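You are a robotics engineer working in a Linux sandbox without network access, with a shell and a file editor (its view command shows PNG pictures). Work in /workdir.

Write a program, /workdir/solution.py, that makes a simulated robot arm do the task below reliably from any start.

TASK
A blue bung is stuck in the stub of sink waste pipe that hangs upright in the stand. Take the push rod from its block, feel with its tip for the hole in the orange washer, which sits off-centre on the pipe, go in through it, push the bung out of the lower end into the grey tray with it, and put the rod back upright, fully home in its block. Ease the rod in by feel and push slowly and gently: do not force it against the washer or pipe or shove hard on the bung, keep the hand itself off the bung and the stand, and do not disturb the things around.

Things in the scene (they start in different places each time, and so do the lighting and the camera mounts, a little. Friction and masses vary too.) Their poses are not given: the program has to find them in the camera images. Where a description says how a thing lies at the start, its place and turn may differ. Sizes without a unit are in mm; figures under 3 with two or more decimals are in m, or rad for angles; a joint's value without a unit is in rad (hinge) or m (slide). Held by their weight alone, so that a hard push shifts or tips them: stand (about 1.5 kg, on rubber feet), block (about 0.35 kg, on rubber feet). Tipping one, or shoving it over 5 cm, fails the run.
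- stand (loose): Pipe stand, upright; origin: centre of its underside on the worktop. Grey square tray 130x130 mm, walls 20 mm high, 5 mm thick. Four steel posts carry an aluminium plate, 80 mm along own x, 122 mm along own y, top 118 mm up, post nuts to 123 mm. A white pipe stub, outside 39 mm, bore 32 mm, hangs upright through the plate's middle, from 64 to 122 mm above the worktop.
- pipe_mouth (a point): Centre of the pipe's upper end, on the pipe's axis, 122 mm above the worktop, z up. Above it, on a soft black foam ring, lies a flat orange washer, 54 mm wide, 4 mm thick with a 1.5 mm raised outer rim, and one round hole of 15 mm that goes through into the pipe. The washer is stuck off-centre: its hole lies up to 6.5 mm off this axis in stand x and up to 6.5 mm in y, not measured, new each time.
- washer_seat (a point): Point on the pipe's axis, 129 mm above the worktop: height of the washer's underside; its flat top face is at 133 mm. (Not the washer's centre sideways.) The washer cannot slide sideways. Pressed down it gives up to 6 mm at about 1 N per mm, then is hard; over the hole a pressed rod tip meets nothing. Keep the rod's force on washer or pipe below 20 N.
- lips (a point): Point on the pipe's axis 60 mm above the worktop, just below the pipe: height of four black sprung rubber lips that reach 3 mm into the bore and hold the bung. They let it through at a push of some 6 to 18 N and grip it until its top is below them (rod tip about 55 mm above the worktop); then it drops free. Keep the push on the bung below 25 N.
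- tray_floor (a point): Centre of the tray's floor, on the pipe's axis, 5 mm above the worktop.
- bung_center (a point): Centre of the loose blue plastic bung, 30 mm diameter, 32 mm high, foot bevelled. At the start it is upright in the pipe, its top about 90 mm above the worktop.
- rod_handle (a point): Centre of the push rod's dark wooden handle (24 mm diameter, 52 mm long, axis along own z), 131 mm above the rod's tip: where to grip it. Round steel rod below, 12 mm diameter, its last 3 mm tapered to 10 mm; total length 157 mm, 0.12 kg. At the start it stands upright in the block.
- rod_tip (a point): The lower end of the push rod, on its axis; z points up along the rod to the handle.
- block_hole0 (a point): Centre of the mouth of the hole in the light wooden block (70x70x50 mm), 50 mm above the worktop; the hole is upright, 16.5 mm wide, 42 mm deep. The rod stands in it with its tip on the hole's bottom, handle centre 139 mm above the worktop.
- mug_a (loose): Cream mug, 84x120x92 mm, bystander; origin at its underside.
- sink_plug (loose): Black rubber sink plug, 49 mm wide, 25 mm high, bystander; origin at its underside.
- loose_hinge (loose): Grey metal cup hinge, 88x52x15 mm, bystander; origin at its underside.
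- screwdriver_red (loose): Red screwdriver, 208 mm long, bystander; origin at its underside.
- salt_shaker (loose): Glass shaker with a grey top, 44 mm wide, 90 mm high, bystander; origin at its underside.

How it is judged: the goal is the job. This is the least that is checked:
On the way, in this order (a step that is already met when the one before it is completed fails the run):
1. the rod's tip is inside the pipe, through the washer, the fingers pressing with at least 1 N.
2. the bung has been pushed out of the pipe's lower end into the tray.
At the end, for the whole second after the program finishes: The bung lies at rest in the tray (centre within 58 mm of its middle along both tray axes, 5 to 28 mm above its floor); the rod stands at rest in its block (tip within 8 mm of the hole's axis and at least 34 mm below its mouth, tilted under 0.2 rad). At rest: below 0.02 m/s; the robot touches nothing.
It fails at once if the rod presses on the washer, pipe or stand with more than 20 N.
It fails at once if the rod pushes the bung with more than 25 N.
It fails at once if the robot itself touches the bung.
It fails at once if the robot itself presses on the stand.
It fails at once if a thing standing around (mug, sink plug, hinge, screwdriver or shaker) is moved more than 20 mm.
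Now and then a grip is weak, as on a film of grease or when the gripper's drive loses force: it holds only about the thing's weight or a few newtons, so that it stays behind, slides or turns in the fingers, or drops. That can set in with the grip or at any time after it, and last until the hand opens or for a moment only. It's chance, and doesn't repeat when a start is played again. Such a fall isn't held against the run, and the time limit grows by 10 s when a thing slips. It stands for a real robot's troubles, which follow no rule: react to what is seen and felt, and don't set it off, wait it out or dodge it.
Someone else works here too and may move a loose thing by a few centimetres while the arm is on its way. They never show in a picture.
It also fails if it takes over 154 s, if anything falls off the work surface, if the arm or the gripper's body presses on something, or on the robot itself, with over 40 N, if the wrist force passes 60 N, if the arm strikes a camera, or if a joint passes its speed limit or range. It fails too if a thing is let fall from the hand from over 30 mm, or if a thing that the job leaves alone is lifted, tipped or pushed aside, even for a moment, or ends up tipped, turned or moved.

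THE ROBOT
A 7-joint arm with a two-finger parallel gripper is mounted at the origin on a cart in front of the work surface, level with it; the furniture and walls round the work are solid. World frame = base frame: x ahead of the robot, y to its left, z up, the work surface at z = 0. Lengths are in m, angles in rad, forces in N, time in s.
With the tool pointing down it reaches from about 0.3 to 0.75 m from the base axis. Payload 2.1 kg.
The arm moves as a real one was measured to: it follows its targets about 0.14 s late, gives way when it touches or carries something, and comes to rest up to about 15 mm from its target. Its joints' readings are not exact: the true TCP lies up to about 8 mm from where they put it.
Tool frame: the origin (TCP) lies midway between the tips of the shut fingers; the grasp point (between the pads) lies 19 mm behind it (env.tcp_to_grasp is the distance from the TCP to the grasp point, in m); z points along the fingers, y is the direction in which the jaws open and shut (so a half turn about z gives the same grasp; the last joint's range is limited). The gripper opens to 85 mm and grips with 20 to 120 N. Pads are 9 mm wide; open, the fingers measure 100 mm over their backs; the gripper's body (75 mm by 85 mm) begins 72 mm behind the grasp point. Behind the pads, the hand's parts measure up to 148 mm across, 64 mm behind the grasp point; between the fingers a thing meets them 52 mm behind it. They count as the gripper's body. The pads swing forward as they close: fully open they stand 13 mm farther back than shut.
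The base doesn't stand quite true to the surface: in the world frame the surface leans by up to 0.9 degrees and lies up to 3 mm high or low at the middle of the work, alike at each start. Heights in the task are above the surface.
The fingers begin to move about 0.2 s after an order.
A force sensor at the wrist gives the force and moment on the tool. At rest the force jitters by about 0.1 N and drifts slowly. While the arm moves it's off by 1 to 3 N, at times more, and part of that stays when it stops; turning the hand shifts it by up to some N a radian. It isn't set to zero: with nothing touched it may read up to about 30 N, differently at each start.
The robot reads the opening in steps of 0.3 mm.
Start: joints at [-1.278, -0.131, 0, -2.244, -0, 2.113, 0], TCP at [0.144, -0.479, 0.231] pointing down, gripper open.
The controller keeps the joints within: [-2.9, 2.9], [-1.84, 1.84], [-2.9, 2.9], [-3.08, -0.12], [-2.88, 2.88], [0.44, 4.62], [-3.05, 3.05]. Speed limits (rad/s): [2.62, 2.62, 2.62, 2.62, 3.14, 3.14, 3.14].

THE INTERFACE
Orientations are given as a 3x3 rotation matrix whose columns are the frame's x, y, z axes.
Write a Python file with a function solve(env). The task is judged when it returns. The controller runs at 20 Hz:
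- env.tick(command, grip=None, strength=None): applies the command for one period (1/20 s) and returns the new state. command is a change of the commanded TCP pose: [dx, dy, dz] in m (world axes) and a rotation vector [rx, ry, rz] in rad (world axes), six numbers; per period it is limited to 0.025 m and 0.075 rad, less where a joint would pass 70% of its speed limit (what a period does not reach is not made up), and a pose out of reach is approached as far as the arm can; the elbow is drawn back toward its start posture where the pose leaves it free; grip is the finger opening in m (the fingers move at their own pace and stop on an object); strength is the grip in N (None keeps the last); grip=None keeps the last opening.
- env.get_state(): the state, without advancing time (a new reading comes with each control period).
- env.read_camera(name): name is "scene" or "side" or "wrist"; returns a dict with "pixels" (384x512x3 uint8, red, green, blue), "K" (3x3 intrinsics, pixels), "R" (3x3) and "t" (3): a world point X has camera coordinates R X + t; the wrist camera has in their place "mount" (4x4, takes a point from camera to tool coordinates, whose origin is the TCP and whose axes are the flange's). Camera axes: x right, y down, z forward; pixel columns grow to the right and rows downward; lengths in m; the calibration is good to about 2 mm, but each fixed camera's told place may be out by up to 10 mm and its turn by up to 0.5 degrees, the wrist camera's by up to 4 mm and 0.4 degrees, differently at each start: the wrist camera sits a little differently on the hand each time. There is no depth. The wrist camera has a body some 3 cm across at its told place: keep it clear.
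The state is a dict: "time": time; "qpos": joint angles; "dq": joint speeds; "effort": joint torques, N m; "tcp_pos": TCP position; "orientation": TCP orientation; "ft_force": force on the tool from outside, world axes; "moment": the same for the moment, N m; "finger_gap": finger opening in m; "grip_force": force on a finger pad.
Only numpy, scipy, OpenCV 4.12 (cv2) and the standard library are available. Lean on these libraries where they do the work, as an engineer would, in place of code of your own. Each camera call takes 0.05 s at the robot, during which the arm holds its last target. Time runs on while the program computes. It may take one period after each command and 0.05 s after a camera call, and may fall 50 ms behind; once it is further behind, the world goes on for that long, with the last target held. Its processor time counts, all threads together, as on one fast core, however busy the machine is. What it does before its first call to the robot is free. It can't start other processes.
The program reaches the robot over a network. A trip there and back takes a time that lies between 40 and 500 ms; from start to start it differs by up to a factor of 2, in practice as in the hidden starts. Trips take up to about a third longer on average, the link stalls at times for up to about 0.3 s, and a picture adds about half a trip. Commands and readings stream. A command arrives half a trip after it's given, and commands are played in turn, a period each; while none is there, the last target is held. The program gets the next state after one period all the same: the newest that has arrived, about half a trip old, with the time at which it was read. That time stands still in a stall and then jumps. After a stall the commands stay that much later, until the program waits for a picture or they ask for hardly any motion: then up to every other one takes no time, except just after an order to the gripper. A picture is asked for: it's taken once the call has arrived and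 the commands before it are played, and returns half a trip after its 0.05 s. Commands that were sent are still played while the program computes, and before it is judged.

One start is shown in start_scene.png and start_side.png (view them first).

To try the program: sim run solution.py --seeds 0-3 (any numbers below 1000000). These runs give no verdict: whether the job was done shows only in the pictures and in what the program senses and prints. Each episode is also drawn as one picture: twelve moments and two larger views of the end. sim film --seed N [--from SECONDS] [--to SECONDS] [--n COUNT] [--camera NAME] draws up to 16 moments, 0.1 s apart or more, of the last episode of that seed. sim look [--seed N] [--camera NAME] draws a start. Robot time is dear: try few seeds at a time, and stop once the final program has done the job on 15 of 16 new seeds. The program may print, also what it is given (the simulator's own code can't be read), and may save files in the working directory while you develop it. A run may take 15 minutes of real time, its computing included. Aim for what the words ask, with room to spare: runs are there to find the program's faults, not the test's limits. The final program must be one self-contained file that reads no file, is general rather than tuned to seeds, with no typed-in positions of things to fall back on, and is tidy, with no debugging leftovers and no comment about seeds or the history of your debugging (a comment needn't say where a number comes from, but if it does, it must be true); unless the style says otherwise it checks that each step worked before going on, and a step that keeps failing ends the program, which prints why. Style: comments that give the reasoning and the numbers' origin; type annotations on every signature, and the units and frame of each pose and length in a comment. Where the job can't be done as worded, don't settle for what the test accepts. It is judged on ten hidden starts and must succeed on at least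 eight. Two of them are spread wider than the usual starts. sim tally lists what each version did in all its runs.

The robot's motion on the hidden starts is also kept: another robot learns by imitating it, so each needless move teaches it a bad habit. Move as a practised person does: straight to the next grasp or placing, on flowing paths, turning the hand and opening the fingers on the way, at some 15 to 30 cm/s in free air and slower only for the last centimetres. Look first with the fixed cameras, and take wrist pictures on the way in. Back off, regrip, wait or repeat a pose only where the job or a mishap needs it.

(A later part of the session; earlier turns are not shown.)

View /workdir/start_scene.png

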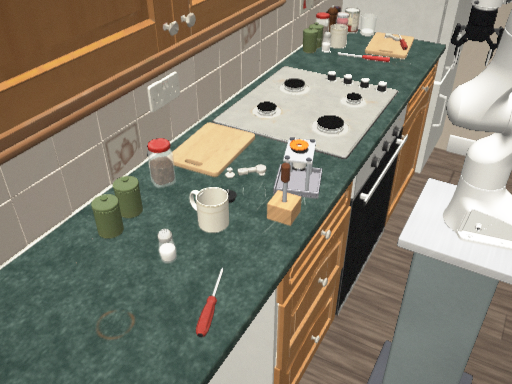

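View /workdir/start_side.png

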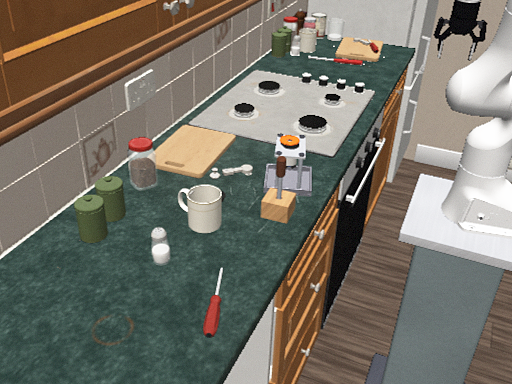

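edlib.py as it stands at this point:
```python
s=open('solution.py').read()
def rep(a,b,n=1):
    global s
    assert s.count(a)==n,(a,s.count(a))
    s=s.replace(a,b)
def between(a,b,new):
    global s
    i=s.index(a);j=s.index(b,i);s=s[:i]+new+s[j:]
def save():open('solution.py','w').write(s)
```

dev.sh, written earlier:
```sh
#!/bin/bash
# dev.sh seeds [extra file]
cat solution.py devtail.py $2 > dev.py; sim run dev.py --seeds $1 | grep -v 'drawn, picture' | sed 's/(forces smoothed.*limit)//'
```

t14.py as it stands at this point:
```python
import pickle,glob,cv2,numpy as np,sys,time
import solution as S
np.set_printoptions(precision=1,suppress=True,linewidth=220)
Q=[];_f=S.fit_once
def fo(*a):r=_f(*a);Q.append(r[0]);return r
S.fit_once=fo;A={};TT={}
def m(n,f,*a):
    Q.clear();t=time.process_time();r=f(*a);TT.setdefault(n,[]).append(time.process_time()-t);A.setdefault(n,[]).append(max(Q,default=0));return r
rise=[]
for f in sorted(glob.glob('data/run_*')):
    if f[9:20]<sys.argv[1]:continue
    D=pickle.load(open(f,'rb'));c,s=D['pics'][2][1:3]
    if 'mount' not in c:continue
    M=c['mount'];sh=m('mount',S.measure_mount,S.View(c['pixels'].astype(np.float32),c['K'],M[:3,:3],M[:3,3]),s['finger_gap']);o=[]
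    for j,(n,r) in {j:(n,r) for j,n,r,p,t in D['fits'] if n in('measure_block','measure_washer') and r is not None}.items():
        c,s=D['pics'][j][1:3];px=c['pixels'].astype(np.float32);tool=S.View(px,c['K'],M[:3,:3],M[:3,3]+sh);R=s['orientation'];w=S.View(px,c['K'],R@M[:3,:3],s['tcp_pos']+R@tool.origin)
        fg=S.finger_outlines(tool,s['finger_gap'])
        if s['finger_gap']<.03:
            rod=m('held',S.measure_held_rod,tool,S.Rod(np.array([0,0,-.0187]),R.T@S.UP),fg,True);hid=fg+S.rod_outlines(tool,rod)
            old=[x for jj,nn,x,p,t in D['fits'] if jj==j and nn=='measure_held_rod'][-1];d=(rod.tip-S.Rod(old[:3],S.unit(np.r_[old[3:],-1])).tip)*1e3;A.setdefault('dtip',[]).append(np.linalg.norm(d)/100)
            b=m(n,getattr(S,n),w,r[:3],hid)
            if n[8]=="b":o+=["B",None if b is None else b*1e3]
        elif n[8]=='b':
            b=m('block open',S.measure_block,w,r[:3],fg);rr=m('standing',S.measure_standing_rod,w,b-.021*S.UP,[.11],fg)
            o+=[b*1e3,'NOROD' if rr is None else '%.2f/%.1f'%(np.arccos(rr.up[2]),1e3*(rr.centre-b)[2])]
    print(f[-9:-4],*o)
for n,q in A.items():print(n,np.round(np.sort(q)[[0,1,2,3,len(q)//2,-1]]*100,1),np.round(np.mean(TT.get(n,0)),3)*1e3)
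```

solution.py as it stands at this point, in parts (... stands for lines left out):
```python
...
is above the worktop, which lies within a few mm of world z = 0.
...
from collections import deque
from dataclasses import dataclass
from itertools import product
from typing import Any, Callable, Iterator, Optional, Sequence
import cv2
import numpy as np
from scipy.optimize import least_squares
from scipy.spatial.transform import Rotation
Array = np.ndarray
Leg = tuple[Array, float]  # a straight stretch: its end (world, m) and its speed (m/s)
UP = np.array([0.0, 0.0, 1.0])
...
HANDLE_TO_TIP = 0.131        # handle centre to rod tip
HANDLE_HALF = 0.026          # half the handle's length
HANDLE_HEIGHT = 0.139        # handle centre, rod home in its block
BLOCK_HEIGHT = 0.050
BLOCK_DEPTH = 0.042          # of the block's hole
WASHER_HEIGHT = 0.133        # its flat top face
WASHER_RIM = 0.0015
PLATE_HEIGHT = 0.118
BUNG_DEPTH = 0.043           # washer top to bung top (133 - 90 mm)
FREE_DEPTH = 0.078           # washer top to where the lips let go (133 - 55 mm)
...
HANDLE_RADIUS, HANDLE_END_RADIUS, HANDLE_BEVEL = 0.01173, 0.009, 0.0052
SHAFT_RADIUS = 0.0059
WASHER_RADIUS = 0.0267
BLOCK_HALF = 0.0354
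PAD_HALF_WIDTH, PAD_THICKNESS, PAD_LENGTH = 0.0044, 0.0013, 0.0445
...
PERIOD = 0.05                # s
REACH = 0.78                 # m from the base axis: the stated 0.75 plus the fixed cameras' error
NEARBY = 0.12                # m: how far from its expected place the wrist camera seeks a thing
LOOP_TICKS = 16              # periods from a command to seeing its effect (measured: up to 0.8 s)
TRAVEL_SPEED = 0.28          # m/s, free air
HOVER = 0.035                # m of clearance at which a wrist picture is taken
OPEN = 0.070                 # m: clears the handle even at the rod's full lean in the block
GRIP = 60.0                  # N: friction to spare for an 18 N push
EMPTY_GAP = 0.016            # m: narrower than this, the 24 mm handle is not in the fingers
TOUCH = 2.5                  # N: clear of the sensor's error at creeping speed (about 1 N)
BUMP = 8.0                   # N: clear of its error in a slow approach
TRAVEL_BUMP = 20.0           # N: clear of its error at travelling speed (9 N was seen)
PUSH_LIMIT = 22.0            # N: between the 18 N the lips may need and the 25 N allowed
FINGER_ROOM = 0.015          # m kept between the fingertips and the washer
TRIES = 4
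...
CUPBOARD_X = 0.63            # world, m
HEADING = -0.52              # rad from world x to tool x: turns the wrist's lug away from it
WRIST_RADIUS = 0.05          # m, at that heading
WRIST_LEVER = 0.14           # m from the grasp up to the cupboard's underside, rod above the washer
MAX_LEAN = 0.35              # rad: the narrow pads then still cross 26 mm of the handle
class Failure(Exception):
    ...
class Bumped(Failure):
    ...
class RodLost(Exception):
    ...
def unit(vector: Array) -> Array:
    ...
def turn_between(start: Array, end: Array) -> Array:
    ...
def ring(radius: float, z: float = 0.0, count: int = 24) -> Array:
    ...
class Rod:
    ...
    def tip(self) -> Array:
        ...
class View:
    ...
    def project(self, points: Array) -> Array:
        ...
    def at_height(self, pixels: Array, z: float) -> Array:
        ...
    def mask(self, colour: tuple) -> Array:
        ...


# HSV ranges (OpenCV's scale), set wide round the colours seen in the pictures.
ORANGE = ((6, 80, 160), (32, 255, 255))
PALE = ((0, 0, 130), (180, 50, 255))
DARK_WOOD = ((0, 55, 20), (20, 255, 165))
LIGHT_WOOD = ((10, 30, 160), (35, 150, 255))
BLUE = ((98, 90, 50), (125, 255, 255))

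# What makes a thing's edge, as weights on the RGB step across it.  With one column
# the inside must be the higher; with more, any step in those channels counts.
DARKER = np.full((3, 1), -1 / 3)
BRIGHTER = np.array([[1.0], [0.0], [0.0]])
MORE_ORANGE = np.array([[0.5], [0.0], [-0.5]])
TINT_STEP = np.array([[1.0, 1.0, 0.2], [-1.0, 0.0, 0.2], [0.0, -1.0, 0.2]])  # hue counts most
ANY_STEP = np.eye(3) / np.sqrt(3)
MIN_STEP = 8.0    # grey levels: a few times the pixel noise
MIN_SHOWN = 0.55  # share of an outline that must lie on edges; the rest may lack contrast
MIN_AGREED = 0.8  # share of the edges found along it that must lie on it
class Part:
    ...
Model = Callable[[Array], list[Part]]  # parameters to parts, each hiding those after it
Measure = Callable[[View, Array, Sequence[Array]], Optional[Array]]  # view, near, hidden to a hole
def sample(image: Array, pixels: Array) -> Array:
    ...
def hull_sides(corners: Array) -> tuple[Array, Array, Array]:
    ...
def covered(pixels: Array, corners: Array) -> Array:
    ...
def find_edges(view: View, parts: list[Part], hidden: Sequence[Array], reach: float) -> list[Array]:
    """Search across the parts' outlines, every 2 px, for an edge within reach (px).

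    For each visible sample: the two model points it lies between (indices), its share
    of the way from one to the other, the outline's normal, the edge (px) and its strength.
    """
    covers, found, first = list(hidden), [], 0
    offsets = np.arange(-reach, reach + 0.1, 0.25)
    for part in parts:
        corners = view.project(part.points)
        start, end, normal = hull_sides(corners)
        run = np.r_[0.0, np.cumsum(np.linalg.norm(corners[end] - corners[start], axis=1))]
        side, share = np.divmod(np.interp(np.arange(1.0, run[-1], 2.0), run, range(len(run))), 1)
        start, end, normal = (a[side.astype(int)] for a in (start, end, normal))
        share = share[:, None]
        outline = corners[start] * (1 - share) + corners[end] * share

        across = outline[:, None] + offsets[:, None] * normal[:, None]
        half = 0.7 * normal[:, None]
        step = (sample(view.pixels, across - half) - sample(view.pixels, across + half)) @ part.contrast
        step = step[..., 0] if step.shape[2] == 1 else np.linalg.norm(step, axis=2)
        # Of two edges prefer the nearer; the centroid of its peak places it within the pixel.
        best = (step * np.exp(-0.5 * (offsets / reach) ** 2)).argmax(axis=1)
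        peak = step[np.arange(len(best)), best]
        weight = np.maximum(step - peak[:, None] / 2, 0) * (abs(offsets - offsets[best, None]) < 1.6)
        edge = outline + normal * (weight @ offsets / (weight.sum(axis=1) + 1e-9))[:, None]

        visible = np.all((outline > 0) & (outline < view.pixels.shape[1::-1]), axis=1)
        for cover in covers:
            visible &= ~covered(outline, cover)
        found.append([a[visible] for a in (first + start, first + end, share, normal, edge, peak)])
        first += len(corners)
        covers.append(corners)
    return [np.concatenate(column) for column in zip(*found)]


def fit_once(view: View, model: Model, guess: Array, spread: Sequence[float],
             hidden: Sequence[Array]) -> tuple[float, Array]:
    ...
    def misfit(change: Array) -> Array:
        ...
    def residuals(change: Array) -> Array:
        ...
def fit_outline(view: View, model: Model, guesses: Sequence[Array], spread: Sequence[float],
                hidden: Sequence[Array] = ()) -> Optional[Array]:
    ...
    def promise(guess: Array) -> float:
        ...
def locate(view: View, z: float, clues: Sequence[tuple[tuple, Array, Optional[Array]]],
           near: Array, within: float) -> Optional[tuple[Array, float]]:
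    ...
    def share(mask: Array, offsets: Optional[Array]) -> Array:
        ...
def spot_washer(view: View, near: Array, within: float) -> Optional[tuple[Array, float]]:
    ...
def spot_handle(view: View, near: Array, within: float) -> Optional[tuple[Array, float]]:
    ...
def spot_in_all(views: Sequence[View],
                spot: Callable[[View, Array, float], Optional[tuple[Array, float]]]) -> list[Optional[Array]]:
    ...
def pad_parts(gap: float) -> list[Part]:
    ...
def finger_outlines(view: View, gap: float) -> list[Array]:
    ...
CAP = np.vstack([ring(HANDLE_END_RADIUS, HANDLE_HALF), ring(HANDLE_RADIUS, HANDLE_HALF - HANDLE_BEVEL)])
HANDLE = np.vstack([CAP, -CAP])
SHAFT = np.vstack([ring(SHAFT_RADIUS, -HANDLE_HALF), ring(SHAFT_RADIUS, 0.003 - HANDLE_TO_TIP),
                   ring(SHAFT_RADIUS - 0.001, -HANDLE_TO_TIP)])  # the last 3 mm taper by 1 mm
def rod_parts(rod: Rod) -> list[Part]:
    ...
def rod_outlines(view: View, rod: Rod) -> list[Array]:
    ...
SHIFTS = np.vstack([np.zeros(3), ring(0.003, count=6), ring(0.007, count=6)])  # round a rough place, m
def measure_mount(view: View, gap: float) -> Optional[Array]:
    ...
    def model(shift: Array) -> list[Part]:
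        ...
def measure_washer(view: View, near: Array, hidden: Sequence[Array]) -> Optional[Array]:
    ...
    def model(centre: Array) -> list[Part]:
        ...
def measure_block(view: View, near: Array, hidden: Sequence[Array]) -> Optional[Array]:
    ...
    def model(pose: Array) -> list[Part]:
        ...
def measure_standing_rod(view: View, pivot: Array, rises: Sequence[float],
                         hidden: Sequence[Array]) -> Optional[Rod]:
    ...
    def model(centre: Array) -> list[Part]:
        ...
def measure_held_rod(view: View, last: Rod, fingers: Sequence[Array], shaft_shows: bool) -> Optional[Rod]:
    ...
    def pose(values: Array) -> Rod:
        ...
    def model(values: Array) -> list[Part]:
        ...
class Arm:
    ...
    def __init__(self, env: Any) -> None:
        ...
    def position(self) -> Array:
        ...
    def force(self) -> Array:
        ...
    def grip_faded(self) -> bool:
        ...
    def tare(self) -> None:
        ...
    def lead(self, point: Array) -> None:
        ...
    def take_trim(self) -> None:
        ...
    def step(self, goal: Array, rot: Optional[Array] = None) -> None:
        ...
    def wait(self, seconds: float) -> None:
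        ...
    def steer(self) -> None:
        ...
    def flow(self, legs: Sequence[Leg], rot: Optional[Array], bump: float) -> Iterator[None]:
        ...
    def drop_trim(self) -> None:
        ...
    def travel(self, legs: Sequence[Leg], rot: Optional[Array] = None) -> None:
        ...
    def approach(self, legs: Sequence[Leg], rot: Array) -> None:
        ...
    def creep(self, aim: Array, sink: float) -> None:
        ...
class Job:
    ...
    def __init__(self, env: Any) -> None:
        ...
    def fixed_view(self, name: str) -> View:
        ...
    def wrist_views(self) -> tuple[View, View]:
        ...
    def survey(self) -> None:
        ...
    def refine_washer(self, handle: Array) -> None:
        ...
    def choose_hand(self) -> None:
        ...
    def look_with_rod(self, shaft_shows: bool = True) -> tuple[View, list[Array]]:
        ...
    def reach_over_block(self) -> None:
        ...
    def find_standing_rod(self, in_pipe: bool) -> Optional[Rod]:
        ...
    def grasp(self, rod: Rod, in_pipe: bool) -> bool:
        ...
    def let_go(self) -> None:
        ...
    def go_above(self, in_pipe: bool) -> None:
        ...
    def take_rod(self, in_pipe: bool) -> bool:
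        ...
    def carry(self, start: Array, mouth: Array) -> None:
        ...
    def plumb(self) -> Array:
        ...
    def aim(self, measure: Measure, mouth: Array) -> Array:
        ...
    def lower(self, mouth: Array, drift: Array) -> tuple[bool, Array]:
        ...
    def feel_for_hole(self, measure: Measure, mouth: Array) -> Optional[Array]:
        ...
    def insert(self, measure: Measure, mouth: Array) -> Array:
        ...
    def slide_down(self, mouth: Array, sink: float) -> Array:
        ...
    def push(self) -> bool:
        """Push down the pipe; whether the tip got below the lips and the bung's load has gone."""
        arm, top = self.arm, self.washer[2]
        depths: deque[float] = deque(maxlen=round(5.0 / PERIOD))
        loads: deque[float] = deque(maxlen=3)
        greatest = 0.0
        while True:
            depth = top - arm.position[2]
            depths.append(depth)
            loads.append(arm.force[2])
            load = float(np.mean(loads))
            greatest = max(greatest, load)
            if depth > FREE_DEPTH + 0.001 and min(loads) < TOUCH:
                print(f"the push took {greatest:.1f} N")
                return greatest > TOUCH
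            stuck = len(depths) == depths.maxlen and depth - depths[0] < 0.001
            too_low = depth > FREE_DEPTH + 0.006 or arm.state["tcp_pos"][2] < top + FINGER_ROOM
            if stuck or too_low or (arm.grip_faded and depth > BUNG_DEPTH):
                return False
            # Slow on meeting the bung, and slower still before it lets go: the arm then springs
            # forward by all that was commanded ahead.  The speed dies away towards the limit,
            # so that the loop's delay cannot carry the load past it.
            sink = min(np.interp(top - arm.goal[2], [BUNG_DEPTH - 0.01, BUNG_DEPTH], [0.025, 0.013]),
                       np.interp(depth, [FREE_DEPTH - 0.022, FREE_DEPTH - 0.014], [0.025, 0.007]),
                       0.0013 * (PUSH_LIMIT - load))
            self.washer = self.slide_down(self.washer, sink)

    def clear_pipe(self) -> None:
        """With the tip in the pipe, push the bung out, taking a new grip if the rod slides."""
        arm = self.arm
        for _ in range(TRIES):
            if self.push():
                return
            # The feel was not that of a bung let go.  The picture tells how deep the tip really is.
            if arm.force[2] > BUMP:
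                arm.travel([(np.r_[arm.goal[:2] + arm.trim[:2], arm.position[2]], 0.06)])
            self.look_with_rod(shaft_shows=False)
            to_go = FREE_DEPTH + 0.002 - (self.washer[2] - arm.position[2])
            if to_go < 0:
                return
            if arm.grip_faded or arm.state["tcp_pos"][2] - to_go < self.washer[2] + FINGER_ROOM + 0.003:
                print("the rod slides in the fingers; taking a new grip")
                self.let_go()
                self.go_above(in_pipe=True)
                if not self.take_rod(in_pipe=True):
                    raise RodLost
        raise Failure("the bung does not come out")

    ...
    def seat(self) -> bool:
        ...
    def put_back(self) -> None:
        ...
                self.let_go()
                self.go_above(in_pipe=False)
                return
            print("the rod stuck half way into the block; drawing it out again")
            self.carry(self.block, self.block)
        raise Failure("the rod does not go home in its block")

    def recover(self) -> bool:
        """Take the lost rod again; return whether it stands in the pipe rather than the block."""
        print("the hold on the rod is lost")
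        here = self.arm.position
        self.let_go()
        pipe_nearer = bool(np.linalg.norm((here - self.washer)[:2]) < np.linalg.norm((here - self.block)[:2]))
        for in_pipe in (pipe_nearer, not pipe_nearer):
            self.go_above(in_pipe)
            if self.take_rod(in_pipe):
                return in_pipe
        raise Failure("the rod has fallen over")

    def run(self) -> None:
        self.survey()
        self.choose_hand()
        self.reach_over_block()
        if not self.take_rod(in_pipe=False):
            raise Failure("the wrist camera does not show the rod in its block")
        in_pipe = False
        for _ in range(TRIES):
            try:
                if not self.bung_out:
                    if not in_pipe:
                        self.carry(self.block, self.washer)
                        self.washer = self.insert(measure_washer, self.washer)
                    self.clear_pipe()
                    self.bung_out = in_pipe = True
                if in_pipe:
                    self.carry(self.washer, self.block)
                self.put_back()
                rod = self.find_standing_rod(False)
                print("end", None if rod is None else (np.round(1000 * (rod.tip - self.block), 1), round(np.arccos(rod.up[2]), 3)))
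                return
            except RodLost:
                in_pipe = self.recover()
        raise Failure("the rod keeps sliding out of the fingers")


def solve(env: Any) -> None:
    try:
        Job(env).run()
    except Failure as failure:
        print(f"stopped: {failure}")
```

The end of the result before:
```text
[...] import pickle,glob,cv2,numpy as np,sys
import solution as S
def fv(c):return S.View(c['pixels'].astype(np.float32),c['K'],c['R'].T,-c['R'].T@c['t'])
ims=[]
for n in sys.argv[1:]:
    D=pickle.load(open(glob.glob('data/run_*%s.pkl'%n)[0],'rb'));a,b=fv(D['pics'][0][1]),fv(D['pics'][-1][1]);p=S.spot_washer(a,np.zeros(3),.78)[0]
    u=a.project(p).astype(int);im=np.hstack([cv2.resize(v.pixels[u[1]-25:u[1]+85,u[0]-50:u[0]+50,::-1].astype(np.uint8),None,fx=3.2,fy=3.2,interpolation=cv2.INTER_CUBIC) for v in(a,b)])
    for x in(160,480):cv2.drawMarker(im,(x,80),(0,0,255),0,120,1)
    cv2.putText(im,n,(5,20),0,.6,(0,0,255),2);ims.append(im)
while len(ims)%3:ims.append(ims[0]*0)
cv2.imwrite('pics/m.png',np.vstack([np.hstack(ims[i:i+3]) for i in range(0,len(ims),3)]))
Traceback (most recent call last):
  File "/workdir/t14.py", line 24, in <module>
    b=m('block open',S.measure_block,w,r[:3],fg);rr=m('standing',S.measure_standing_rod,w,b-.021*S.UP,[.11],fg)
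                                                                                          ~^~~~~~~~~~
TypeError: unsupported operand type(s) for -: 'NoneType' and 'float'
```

```bash
cd /workdir && python3 - <<'E'
s=open('t14.py').read()
s=s.replace("b=m('block open',S.measure_block,w,r[:3],fg);rr=","b=m('block open',S.measure_block,w,r[:3],fg)\n            if b is None:o+=['NOBLOCK',j];cv2.imwrite('pics/nb_%s_%d.png'%(f[-9:-4],j),c['pixels'][...,::-1]);continue\n            rr=")
open('t14.py','w').write(s)
E
python3 t14.py 0 | tail -n +18; ls pics | grep nb_
```

```text
41740 [384.9 294.   52.3] 0.09/88.8 B None B None B [385.1 294.4  51. ] B [385.  294.5  50.9] NOBLOCK 11
82251 [431.4 438.1  51.9] 0.01/90.2 B [430.  438.7  52.9] B [429.9 438.7  52.8] B [429.4 439.1  52.8] B [429.2 439.4  52.9] [429.6 438.9  52.8] 0.01/90.1
00423 [497.1 282.   49.6] 0.01/90.0 B [496.4 282.9  51.1] B [496.3 282.9  51.1] B [496.1 282.9  51. ] B [496.1 283.   50.8] [496.1 283.   51.3] 0.09/88.4
49313 [497.1 282.   49.5] 0.01/90.1
01950 [384.9 294.   52.4] 0.09/88.7 [384.6 294.   51.3] 0.09/88.7
16959 [384.9 294.   52.5] 0.09/88.5 B None NOBLOCK 6
80891 [406.  301.3  51.8] 0.01/89.1 B [405.8 301.7  51.6] [405.9 301.4  51.5] 0.01/89.3
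81601 [431.1 438.1  51.9] 0.01/90.2 B [430.  438.7  52.6] [429.7 438.7  52.7] 0.02/89.9
54739 [497.  282.   49.9] 0.01/89.3 B [496.4 282.9  51.2] [496.2 282.9  51.1] 0.03/89.6
51720 [400.4 311.1  50.6] 0.01/89.8
40649 [493.3 365.   49.5] 0.01/89.6
17269 [400.6 309.4  50.7] 0.01/89.2 [401.  308.9  51.3] 0.07/90.1 B [401.3 309.2  51.7] [400.8 308.8  51.3] 0.01/89.4
73724 [420.8 350.9  51.5] 0.01/88.4 B [420.1 351.9  52.7] [420.  352.   52.8] 0.03/88.0
89815 [410.5 314.1  51.3] 0.01/89.6 B [410.5 314.3  51.3] [410.4 314.2  51.4] 0.02/89.6
28581 [516.1 258.1  50.1] 0.01/88.2 [515.4 259.4  51.7] 0.02/88.3 B [515.7 259.3  51.5] [517.  254.4  54.6] 0.02/85.3
mount [91.  91.  91.7 92.  94.2 97. ] 44.0
block open [ 0.   0.  68.3 68.8 89.1 99.5] 230.0
standing [83.3 84.7 89.5 90.4 94.8 98.3] 69.0
held [ 83.1  83.4  85.2  86.1  96.7 100. ] 28.0
dtip [0.1 0.1 0.1 0.1 0.4 0.8] 0.0
measure_washer [100. 100. 100. 100. 100. 100.] 28.0
measure_block [  0.    0.    0.   77.7  98.3 100. ] 262.0
nb_16959_6.png
nb_41740_11.png
```

```bash
cd /workdir && cat > t15.py <<'E'
import pickle,glob,cv2,numpy as np,sys,time
import solution as S
np.set_printoptions(precision=1,suppress=True,linewidth=220)
L=[];_f=S.fit_once
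def fo(view,model,guess,spread,hidden):
    a,b=S.MIN_SHOWN,S.MIN_AGREED;r=_f(view,model,guess,spread,hidden);L.append((r,model,hidden));return r
S.fit_once=fo;ims=[]
for a in sys.argv[1:]:
    n,j=a.split(':');j=int(j)
    D=pickle.load(open(glob.glob('data/run_*%s.pkl'%n)[0],'rb'));c,s=D['pics'][2][1:3];M=c['mount']
    sh=S.measure_mount(S.View(c['pixels'].astype(np.float32),c['K'],M[:3,:3],M[:3,3]),s['finger_gap'])
    B=[(jj,r) for jj,nn,r,p,t in D['fits'] if nn=='measure_block' and r is not None]
    if j<0:j=B[j][0]
    near=B[0][1][:3]
    c,s=D['pics'][j][1:3];px=c['pixels'].astype(np.float32);tool=S.View(px,c['K'],M[:3,:3],M[:3,3]+sh);R=s['orientation'];w=S.View(px,c['K'],R@M[:3,:3],s['tcp_pos']+R@tool.origin)
    hid=S.finger_outlines(tool,s['finger_gap'])
    if s['finger_gap']<.03:
        rod=S.measure_held_rod(tool,S.Rod(np.array([0,0,-.0187]),R.T@S.UP),hid,True);hid=hid+S.rod_outlines(tool,rod)
    L.clear();r=S.measure_block(w,near,hid);print(a,j,None if r is None else r*1e3,'rough',S.locate(w,.05,[(S.LIGHT_WOOD,S.ring(.031),S.ring(.052))],near,.12))
    im=cv2.resize(c['pixels'][...,::-1],None,fx=2,fy=2,interpolation=cv2.INTER_CUBIC);best=None
    for (q,v),model,h in L:
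        st,en,sha,no,ed,pk=S.find_edges(w,model(v),h,2.);co=w.project(np.vstack([p.points for p in model(v)]));mis=((co[st]*(1-sha)+co[en]*sha-ed)*no).sum(1);on=(pk>8)&(abs(mis)<1)
        print('  ',round(q,2),v*1e3,len(pk),(pk>8).sum(),on.sum())
        if best is None or on.mean()>best[0]:best=(on.mean(),co[st]*(1-sha)+co[en]*sha,on,pk)
    if best:
      for p,o,k in zip(*best[1:]):cv2.circle(im,tuple((p*2+.5).astype(int)),1,(0,255,0) if o else (0,0,255) if k>8 else (255,0,0),-1)
    ims.append(im[:,200:824])
while len(ims)%3:ims.append(ims[0]*0)
cv2.imwrite('pics/m.png',np.vstack([np.hstack(ims[i:i+3]) for i in range(0,len(ims),3)]))
E
python3 t15.py 41740:11 16959:6 28581:-1 16959:-2 41740:2 73724:-1
```

View /workdir/pics/m.png

```text
41740:11 11 None rough (array([0.4, 0.3, 0.1]), 0.7552083134651184)
   0.0 [384.8 293.8  50.9 498.2] 200 180 143
   0.0 [384.8 293.8  50.9 498.2] 200 180 143
   0.0 [384.8 293.8  50.9 498.2] 200 180 143
   0.0 [384.8 293.8  50.9 498.3] 200 180 143
16959:6 6 None rough (array([0.4, 0.3, 0. ]), 0.7565103769302368)
   0.0 [384.8 293.8  50.9 497.6] 201 182 142
   0.0 [384.8 293.8  50.9 497.6] 201 182 142
   0.0 [384.8 293.8  50.9 497.6] 201 182 142
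   0.0 [384.8 293.8  50.9 497.4] 201 182 142
28581:-1 7 [517.  254.4  54.6] rough (array([0.5, 0.3, 0. ]), 0.7434895634651184)
   0.86 [517.  254.4  54.6 537. ] 201 183 171
   0.86 [517.  254.4  54.6 537. ] 201 183 173
   0.86 [517.  254.4  54.7 537. ] 201 183 171
   0.86 [517.  254.4  54.6 537.2] 201 183 171
16959:-2 5 None rough (array([0.4, 0.3, 0. ]), 0.9261881709098816)
   0.0 [385.2 294.4  50.9 498.9] 181 181 144
   0.0 [385.2 294.4  50.9 498.9] 181 181 144
   0.0 [385.2 294.4  50.9 498.9] 181 181 144
   0.0 [385.2 294.4  50.9 498.9] 181 181 144
41740:2 2 [384.9 294.   52.3] rough (array([0.4, 0.3, 0. ]), 0.7530517578125)
   0.7 [384.9 294.   52.3 498.9] 199 163 140
   0.7 [384.9 294.   52.3 498.9] 199 163 140
   0.7 [384.9 294.   52.3 499. ] 199 163 140
   0.7 [384.9 294.   52.3 498.9] 199 163 140
73724:-1 6 [420.  352.   52.8] rough (array([0.4, 0.4, 0.1]), 0.8424479365348816)
   0.9 [420.  352.   52.8 991.7] 200 180 180
   0.9 [420.  352.   52.8 991.6] 200 180 180
   0.9 [420.  352.   52.8 991.7] 200 180 180
   0.9 [420.  352.   52.8 991.6] 200 180 180
```

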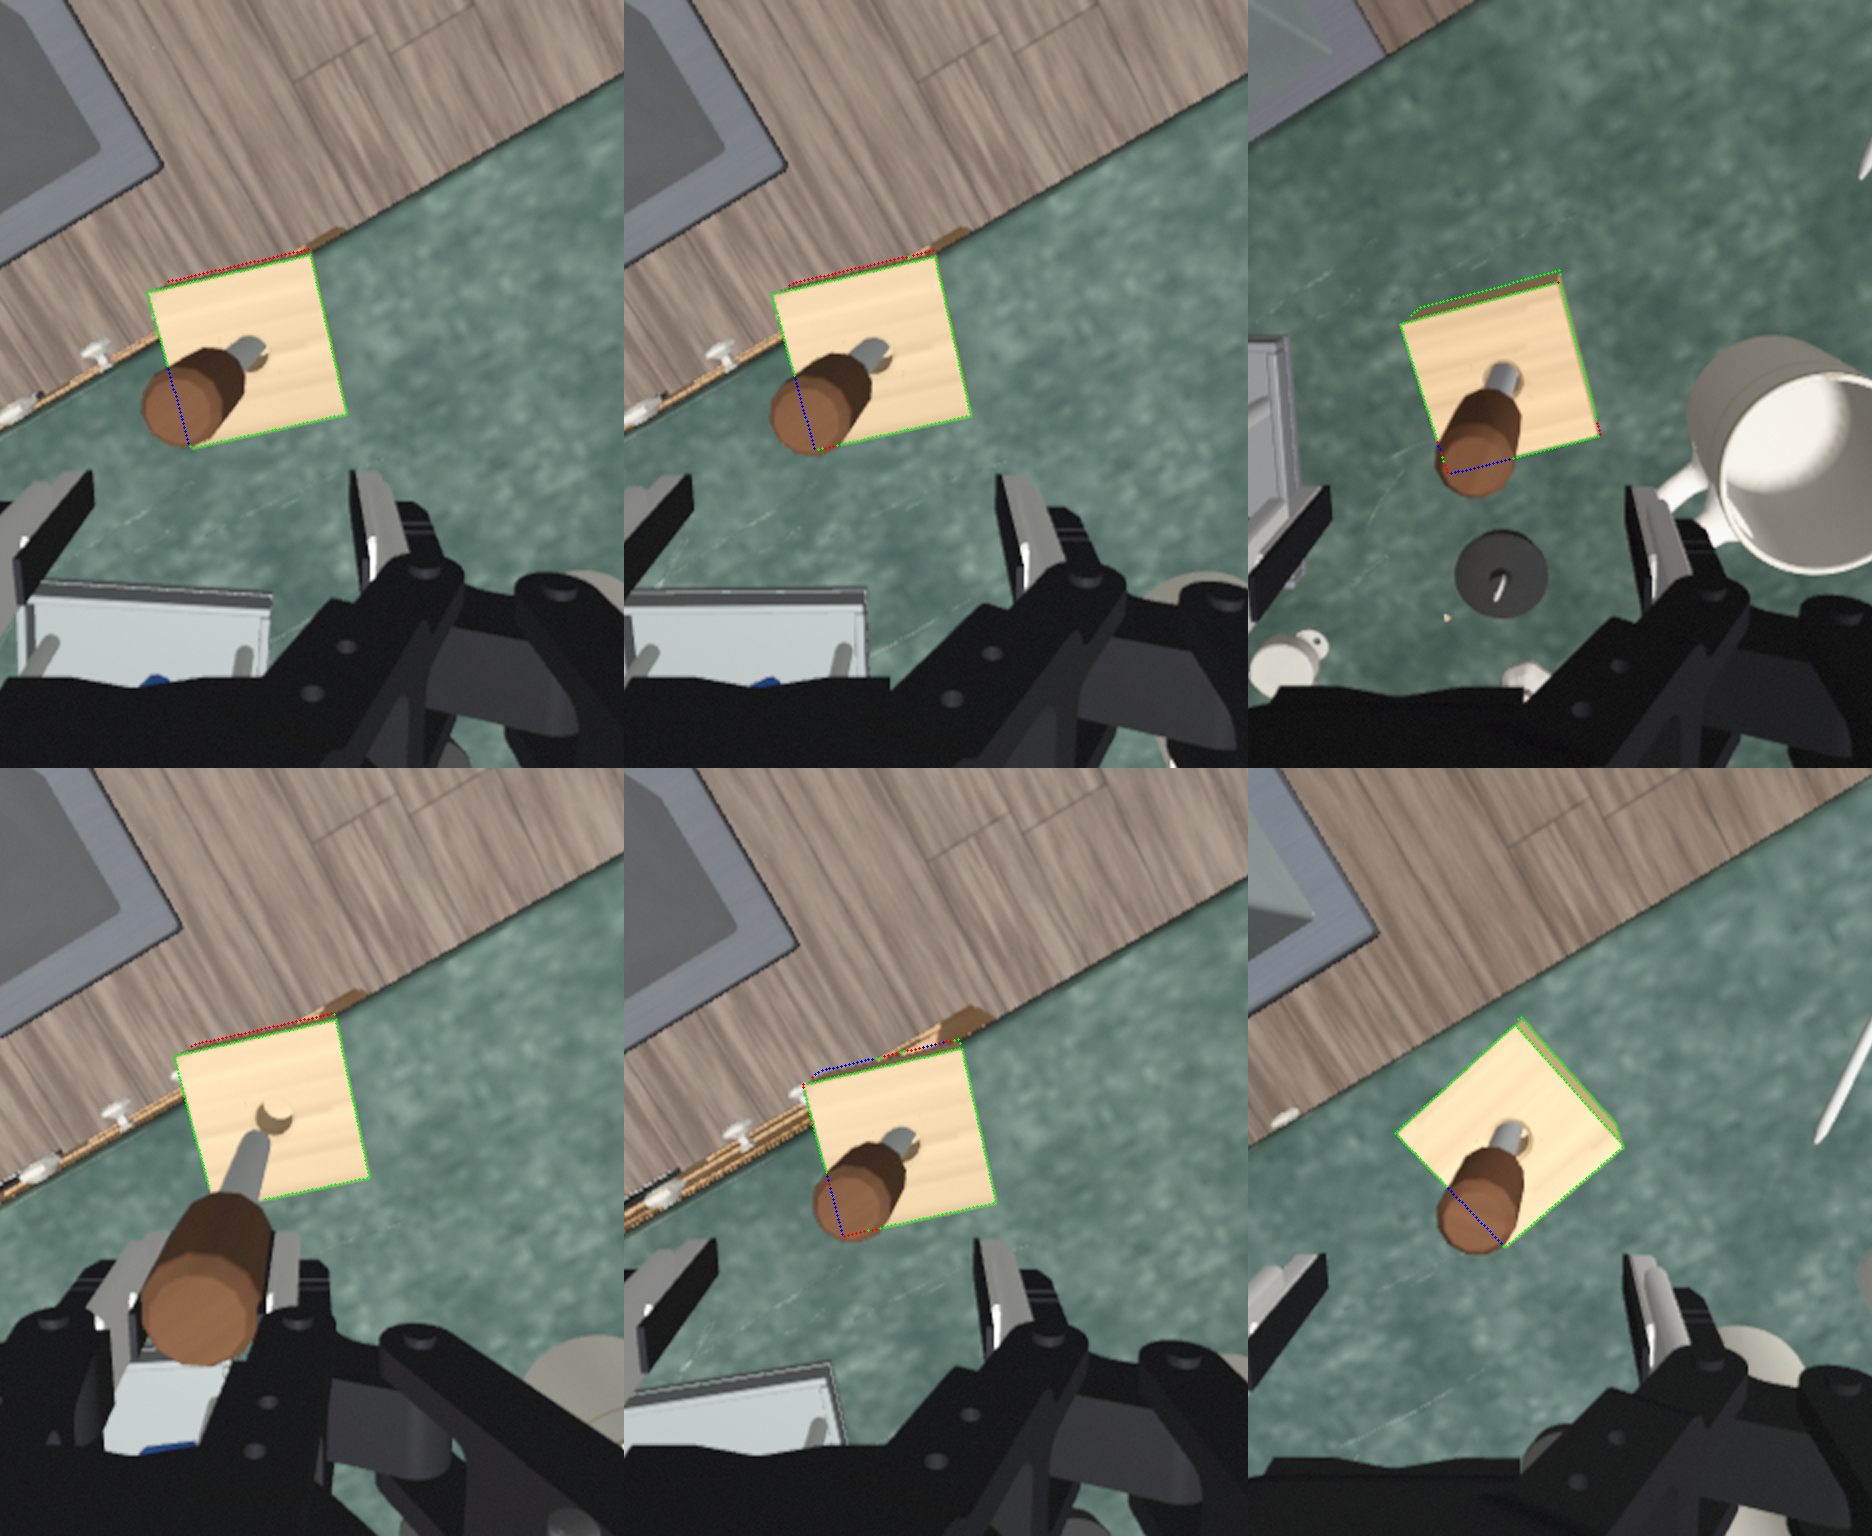

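```bash
cd /workdir && python3 - <<'E'
import pickle,glob,cv2,numpy as np
np.set_printoptions(precision=4,suppress=True)
D=pickle.load(open(glob.glob('data/run_*28581.pkl')[0],'rb'))
for j,n,r,p,t in D['fits']:print(j,n,r)
for i,(n,c,s,k) in enumerate(D['pics']):print(i,n,s['time'],s['tcp_pos'],abs(s['dq']).max(),k,D['ticks'][k-1]['s']['time'])
for k in D['ticks'][-14:]:print(k['tag'],k['s']['time'],k['s']['tcp_pos'],k['sent'])
ims=[cv2.resize(D['pics'][j][1]['pixels'][110:270,160:300,::-1],None,fx=4,fy=4,interpolation=cv2.INTER_CUBIC) for j in (2,3,6,7)]
cv2.imwrite('pics/m.png',np.hstack(ims))
E
```

View /workdir/pics/m.png

```text
2 measure_mount [-0.004   0.0016 -0.001 ]
2 measure_block [0.516  0.2582 0.0505 0.5205]
2 measure_standing_rod [0.5154 0.257  0.1376]
3 measure_block [0.5153 0.2595 0.052  0.5197]
3 measure_standing_rod [0.5149 0.2577 0.1398]
4 measure_held_rod [ 0.0007  0.0001 -0.0181  0.0043  0.0075]
4 measure_washer [0.4833 0.0655 0.1322]
5 measure_held_rod [ 0.0006  0.0001 -0.0183  0.0025  0.0075]
5 measure_washer [0.4835 0.067  0.1323]
6 measure_held_rod [ 0.0006  0.0001 -0.0183 -0.0026  0.0054]
6 measure_block [0.5155 0.2594 0.0518 0.5203]
7 measure_block [0.5168 0.2546 0.0553 0.5355]
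7 measure_standing_rod [0.5156 0.2546 0.1393]
0 scene 0.6083 [ 0.1443 -0.4786  0.2315] 0.0012612689946663515 0 61.8
1 side 1.425 [ 0.1443 -0.4786  0.2315] 0.0008640798253755381 0 61.8
2 wrist 6.6917 [0.5131 0.2565 0.1949] 0.012599070503277937 82 5.675
3 wrist 13.85 [0.5175 0.2553 0.1951] 0.0014949777563705564 204 12.9083
4 wrist 21.0333 [0.4835 0.0683 0.2755] 0.003375417484599686 327 20.1
5 wrist 33.8917 [0.4859 0.0627 0.2782] 0.0006031826357016895 565 33.0083
6 wrist 48.3 [0.514  0.2595 0.196 ] 0.0029692652843210945 834 47.3333
7 wrist 62.7583 [0.5136 0.2621 0.1963] 0.0007075711109804936 1102 61.8
8 scene 63.6 [0.5136 0.2621 0.1963] 0.0006941276496283226 1102 61.8
go_above 61.175 [0.5135 0.259  0.1193] [0.5098 0.264  0.1825]
go_above 61.1833 [0.5134 0.2592 0.1191] [0.5097 0.264  0.1885]
go_above 61.2333 [0.5127 0.2601 0.1181] [0.5097 0.264  0.1934]
go_above 61.2833 [0.5123 0.2607 0.1173] [0.5097 0.264  0.197 ]
go_above 61.3833 [0.5119 0.2613 0.1166] [0.5097 0.264  0.1995]
go_above 61.4333 [0.5119 0.2613 0.1165] [0.5096 0.2639 0.2009]
go_above 61.4833 [0.5119 0.2613 0.1165] [0.5096 0.2639 0.2016]
go_above 61.5333 [0.5119 0.2613 0.1166] [0.5096 0.2639 0.2018]
go_above 61.5833 [0.512  0.2614 0.1167] [0.5096 0.2639 0.2018]
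wrist_views 61.6333 [0.5126 0.2617 0.1177] [0.5096 0.2639 0.2018]
wrist_views 61.6833 [0.5132 0.262  0.1198] [0.5096 0.2639 0.2018]
wrist_views 61.7333 [0.5136 0.2622 0.1235] [0.5096 0.2639 0.2018]
wrist_views 61.75 [0.5137 0.2623 0.125 ] [0.5096 0.2639 0.2018]
wrist_views 61.8 [0.5141 0.2624 0.1308] [0.5096 0.2639 0.2018]
```

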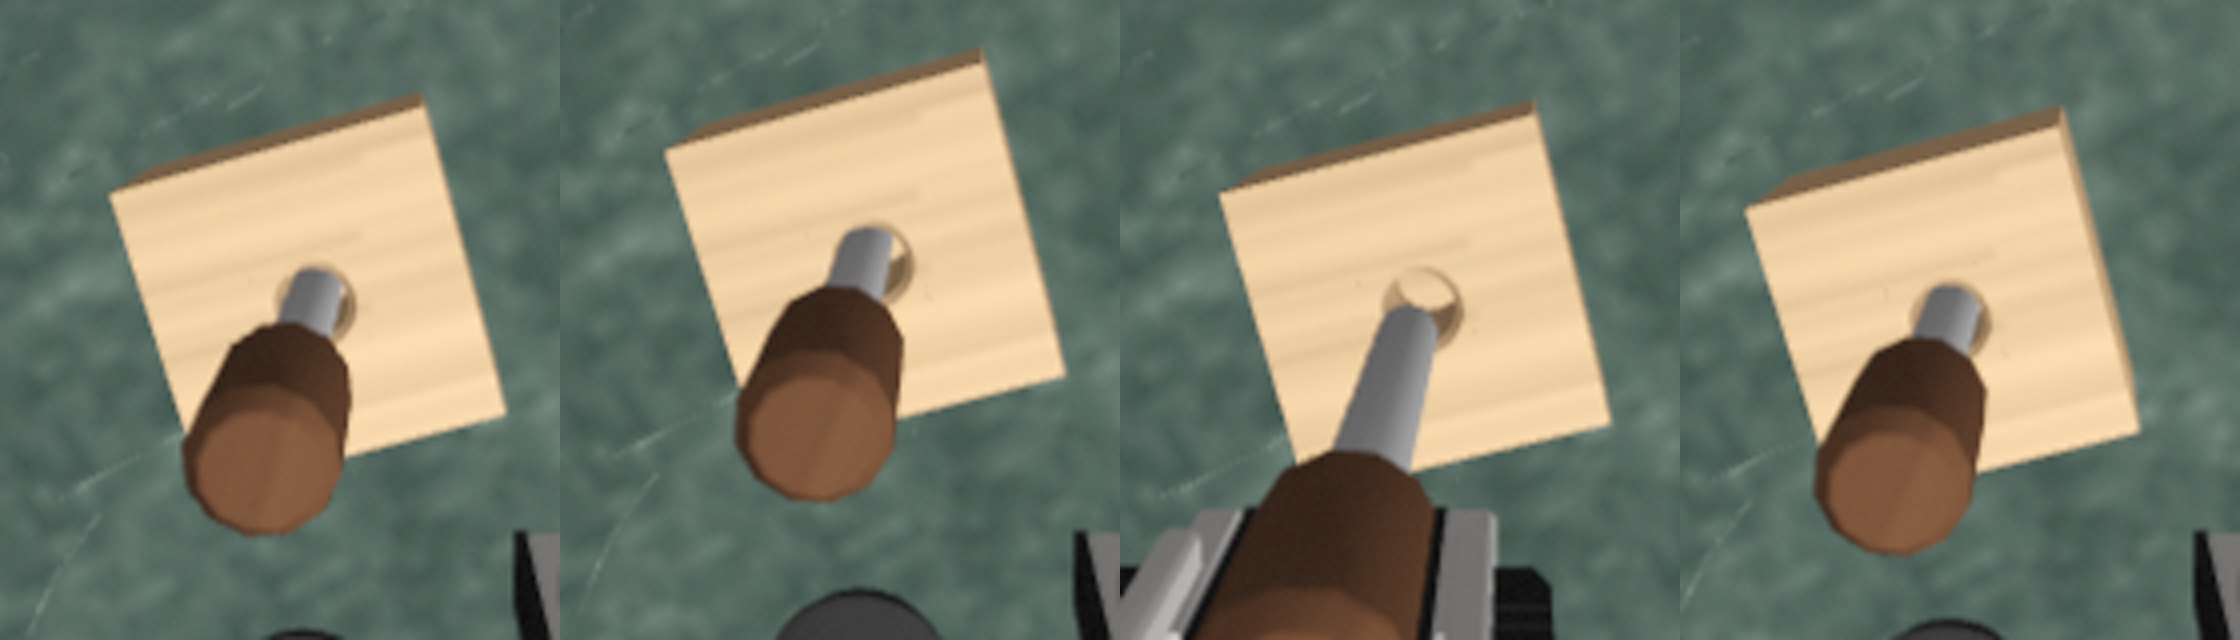

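```bash
cd /workdir && python3 t14.py 0 > o_old.txt; cat > ed7.py <<'E'
from edlib import *
rep("""        for cover in covers:
            visible &= ~covered(outline, cover)
""","""        for cover in covers:  # an edge found on a cover's rim is the cover's own
            visible &= ~covered(outline, cover) & ~covered(edge, cover)
""")
save()
E
python3 ed7.py; python3 t14.py 0 > o_new.txt; diff o_old.txt o_new.txt | grep '^>' | cut -c3-; tail -8 o_old.txt; grep 73724 o_old.txt
```

```text
09000 [420.4 351.8  51.5] 0.01/88.5 B [420.4 351.6  52.4] [419.9 351.6  52.3] 0.03/88.8
11954 [515.4 259.   49.8] 0.01/89.1 B [515.1 259.6  50.8] [514.9 259.8  50.8] 0.02/89.2
89844 [385.6 294.4  52.3] 0.09/88.7 B [385.9 294.9  51.4] [385.3 294.3  51.6] 0.11/88.0
45311 [432.  440.1  51.9] 0.02/90.2 B [430.8 440.6  52.8] [430.5 440.7  52.8] 0.02/90.0
82014 [406.  301.7  52. ] 0.01/89.1 B [405.6 301.9  52.3] [405.2 301.4  52. ] 0.05/89.4
00655 [410.9 314.7  51.5] 0.01/89.1 B [410.9 314.8  51.2] [410.8 314.7  51.4] 0.01/89.4
18123 [401.  308.8  52. ] 0.01/88.8 B [400.8 309.   52. ] [400.9 308.7  51.8] 0.02/88.7
07215 [431.6 438.1  51.9] 0.01/90.2 B [430.  438.6  52.6] [429.6 438.7  53. ] 0.12/89.0
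41037 [497.  282.   49.6] 0.01/90.0 B [496.3 282.9  51.2] [496.1 282.9  51.1] 0.02/89.5
41740 [384.9 294.   52.4] 0.09/88.7 B [385.2 294.3  51.1] B [385.2 294.2  51.1] B [385.1 294.4  51.1] B [385.  294.5  50.9] [384.7 293.9  51.1] 0.09/89.2
00423 [497.  282.   49.6] 0.01/90.0 B [496.4 282.9  51.1] B [496.3 282.9  51.1] B [496.1 282.9  51. ] B [496.1 283.   50.8] [496.1 283.   51.3] 0.09/88.4
01950 [384.9 294.   52.4] 0.09/88.7 [384.6 294.   51.4] 0.09/88.7
16959 [384.9 294.   52.5] 0.09/88.5 B [385.1 294.4  51.1] [384.7 293.8  51.1] 0.08/89.2
80891 [406.  301.3  51.8] 0.01/89.1 B [405.8 301.7  51.6] [405.9 301.4  51.5] 0.01/89.4
40649 [493.2 365.   49.6] 0.01/89.6
89815 [410.5 314.1  51.3] 0.01/89.6 B [410.5 314.3  51.4] [410.4 314.2  51.4] 0.02/89.6
28581 [516.1 258.1  50.1] 0.01/88.2 [515.4 259.4  51.7] 0.02/88.4 B [515.7 259.3  51.5] [517.  254.4  54.8] 0.02/85.3
block open [68.7 70.2 70.7 72.3 89.4 99. ] 336.0
standing [83.3 84.7 88.3 90.4 94.7 98.3] 95.0
held [ 83.1  83.5  85.2  86.1  96.7 100. ] 36.0
dtip [0.1 0.1 0.1 0.1 0.5 0.8] 0.0
measure_washer [100. 100. 100. 100. 100. 100.] 36.0
measure_block [ 88.4  89.6  90.7  92.2  98.9 100. ] 400.0
28581 [516.1 258.1  50.1] 0.01/88.2 [515.4 259.4  51.7] 0.02/88.3 B [515.7 259.3  51.5] [517.  254.4  54.6] 0.02/85.3
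mount [91.  91.  91.7 92.  94.2 97. ] 53.0
block open [ 0.   0.  68.3 68.8 89.1 99.5] 268.0
standing [83.3 84.7 89.5 90.4 94.8 98.3] 83.0
held [ 83.1  83.4  85.2  86.1  96.7 100. ] 35.0
dtip [0.1 0.1 0.1 0.1 0.4 0.8] 0.0
measure_washer [100. 100. 100. 100. 100. 100.] 31.0
measure_block [  0.    0.    0.   77.7  98.3 100. ] 312.0
73724 [420.8 350.9  51.5] 0.01/88.4 B [420.1 351.9  52.7] [420.  352.   52.8] 0.03/88.0
```

```bash
cd /workdir && python3 - <<'E'
import pickle,glob,numpy as np
np.set_printoptions(precision=0,suppress=True,linewidth=200)
print(np.arange(40,86,4))
for f in sorted(glob.glob('data/run_*')):
    D=pickle.load(open(f,'rb'));T=[k for k in D['ticks'] if k['tag']=='push']
    W=[r for j,n,r,p,t in D['fits'] if n=='measure_washer' and r is not None]
    if not T:continue
    d=np.array([W[-1][2]-k['pos'][2] for k in T])*1e3;F=np.convolve([k['f'][2] for k in T],np.ones(3)/3,'same')
    print(f[-9:-4],' '.join('%5.1f'%(F[(d>=a)&(d<a+4)].max() if ((d>=a)&(d<a+4)).any() else np.nan) for a in range(40,86,4)),' end %.0f'%d[-1])
E
```

```text
[40 44 48 52 56 60 64 68 72 76 80 84]
09000   0.6   6.6   7.1   6.7   6.1   6.0   5.9   5.4   2.0   0.5   nan   nan  end 80
09711   0.1   2.5   3.0   7.3   7.1   6.9   6.1   6.5   6.2   2.1   0.0   nan  end 83
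11954   1.4   8.9   7.4   5.9   4.6   4.1   4.5   4.5   1.9   0.2   0.1   nan  end 82
89844   0.3  10.0  11.8   7.3   6.5   5.9   6.0   5.2   3.2  -0.0   nan   nan  end 80
26890   0.4  12.4   6.1   5.0   4.6   4.0   4.1   4.3   4.1   1.3   nan   nan  end 80
59504   0.3  11.7   7.7   5.5   4.9   4.6   4.6   4.8   4.0   0.2   nan   nan  end 79
45311   1.0   6.0   6.5   6.8   6.1   6.1   6.1   6.2   5.3   1.3   nan   nan  end 79
82014   0.8   5.3  13.9  14.1   8.3   5.7   5.8   5.6   4.7   0.9   0.4   nan  end 80
00655   2.3   7.4   5.1   4.7   4.1   4.2   4.2   3.6  -0.5  -0.5   nan   nan  end 80
47802   2.9   8.3   7.3   4.6   4.1   4.5   5.0   4.4   2.0   0.8   0.6   nan  end 80
18123   0.3   8.3   7.7   5.5   5.2   4.4   4.3   4.2   3.5   0.1   nan   nan  end 79
79301   0.1   9.1   7.4   5.2   4.6   4.8   5.0   4.8   4.8  -0.5  -0.3   nan  end 81
61559   0.0   2.7   5.8   5.9   6.0   6.0   5.1   4.9   4.1  -0.2   nan   nan  end 79
07215   0.4   6.2   7.0   6.8   6.3   5.9   5.6   5.2   5.0  -0.2  -0.2   nan  end 80
41037   0.0  13.3  11.3   7.4   6.2   6.4   6.3   5.2   3.5  -0.1  -0.1   nan  end 81
41740   0.9  11.4  11.4   6.9   6.1   5.9   5.6   5.0   2.5   0.6   nan   nan  end 79
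82251   1.5   6.8   7.3   7.3   7.2   6.6   6.3   6.3   5.6   1.8   nan   nan  end 79
00423   0.7  13.7   9.6   7.4   6.9   6.6   6.2   6.2   3.8   1.2   0.7   nan  end 81
16959   1.1  11.0  12.8   7.9   6.5   6.0   5.6   5.8   4.3   1.1   nan   nan  end 79
80891   0.2   9.4  13.9   7.5   6.2   5.9   5.9   5.5   2.0   0.2   nan   nan  end 80
81601   0.8   6.6   7.3   7.6   7.1   6.4   6.4   5.4   4.4   nan   0.8   nan  end 81
54739   0.6  16.3  13.8   8.0   6.3   6.1   6.1   5.2   2.4   1.2  -0.1   nan  end 81
17269   0.4   0.4   8.3   7.9   5.5   4.6   4.3   4.1   3.9   2.3   0.1   nan  end 80
73724   0.1   7.8   6.9   6.5   6.2   5.9   6.0   5.2   3.7   0.2   nan   0.3  end 84
89815   0.9   6.3   5.3   4.3   4.1   4.0   4.2   3.7   0.1   0.0  -0.3   nan  end 80
28581   0.8   8.8   7.9   5.4   4.7   4.0   4.1   4.0   1.5   0.1   0.1   nan  end 80
```

```bash
cd /workdir && cat > ed8.py <<'E'
from edlib import *
rep("BLUE = ((98, 90, 50), (125, 255, 255))\n","")
rep('''"""Push down the pipe; whether the tip got below the lips and the bung's load has gone."""''',
'''"""Push down the pipe; whether it felt like the bung going through the lips.

        They drag on it to the end (4 to 7 N were measured), so the load must last into the
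        final 12 mm and then fall away.  A rod sliding in the fingers does not feel like that.
        """''')
rep("        greatest = 0.0\n","        drag = 0.0\n")
rep('''            greatest = max(greatest, load)
            if depth > FREE_DEPTH + 0.001 and min(loads) < TOUCH:
                print(f"the push took {greatest:.1f} N")
                return greatest > TOUCH
''','''            if depth > FREE_DEPTH - 0.012:
                drag = max(drag, load)
            if depth > FREE_DEPTH + 0.001 and min(loads) < TOUCH:
                return drag - min(loads) > TOUCH
''')
rep("to_go = FREE_DEPTH + 0.002 - (","to_go = FREE_DEPTH + 0.001 - (")
rep("self.washer[2] + FINGER_ROOM + 0.003:","self.washer[2] + FINGER_ROOM + 0.004:")
rep('''    def recover(self)''','''    def rod_is_home(self) -> bool:
        """Whether the picture from above shows the rod upright on the bottom of its hole."""
        rod = self.find_standing_rod(in_pipe=False)
        # Its play in the hole allows a lean of about 0.12 rad.
        return rod is not None and rod.up[2] > np.cos(0.17) and self.block[2] - rod.tip[2] > BLOCK_DEPTH - 0.005

    def recover(self)''')
rep('''    def run(self) -> None:
''','''    def run(self) -> None:
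        """The whole job, taken up again from where the rod stands whenever it is lost."""
''')
between("                rod = self.find_standing_rod(False)","            except RodLost",'''                if self.rod_is_home():
                    return
                raise RodLost
''')
rep('''        Job(env).run()
''','''        Job(env).run()
        print("done: the bung is out and the rod is back in its block")
''')
save()
E
python3 ed8.py; sed -i "s/'feel_in'/'lower','feel_for_hole'/" devtail.py; ./dev.sh 30-31 f_miss.py
```

```text
seed 30: ran (43.95 s, 2.17 s of it while the program computed)
  peaks : {'wrist_N': 17.08, 'joint_speed': 0.28}
  printed:
    grasp x,z by joints [ -1.6 -18.3] lean 0.2 hand 0
    aim [529. 106. 132.] moved [-0.2  6. ] drift [ 0.05 -0.02] rod [ -2.2 -19.3]
    inject [ 1.5 -4.8  0. ]
    aim [514. 246.  50.] moved [-0.4  1. ] drift [0. 0.] rod [ -2.2 -19.3]
    inject [ 0.7 -5.   0. ]
    done: the bung is out and the rod is back in its block
    data/run_27888215391.pkl t=41.8 reach_over_block@1.1(3,3) grasp@6.5(3,3) carry@9.5(6,3) aim@12.9(1,1) lower@14.7(3,1) feel_for_hole@16.8(6,1) feel_for_hole@18.6(6,2) lower@19.8(0,1) push@19.8(17,5) carry@25.3(2,3) lower@29.4(3,1) feel_for_hole@32.0(7,1) feel_for_hole@34.1(7,4) lower@36.0(2,3) seat@36.8(3,3) let_go@39.0(4,2) go_above@39.2(5,2)
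    lowest tip 48
seed 31: ran (47.75 s, 2.23 s of it while the program computed)
  peaks : {'wrist_N': 7.78, 'joint_speed': 0.23}
  printed:
    grasp x,z by joints [  0.4 -17.3] lean 0.7 hand 0
    aim [487. -17. 133.] moved [-6.6 -5.5] drift [-0.16 -0.39] rod [  0.5 -16. ]
    inject [4.7 1.8 0. ]
    aim [462. 226.  50.] moved [-0.1  0.3] drift [0. 0.] rod [  0.3 -16.3]
    inject [-0.9  4.9  0. ]
    done: the bung is out and the rod is back in its block
    data/run_27889830283.pkl t=45.3 reach_over_block@1.6(1,4) grasp@6.9(6,1) carry@10.1(6,3) aim@14.3(1,0) lower@16.5(3,1) feel_for_hole@19.8(6,1) feel_for_hole@21.8(6,2) push@23.9(9,3) carry@29.4(2,3) lower@34.1(3,1) feel_for_hole@37.5(8,1) seat@40.1(6,1) let_go@42.2(6,2) go_above@42.7(6,2)
    lowest tip 44
2 run
```

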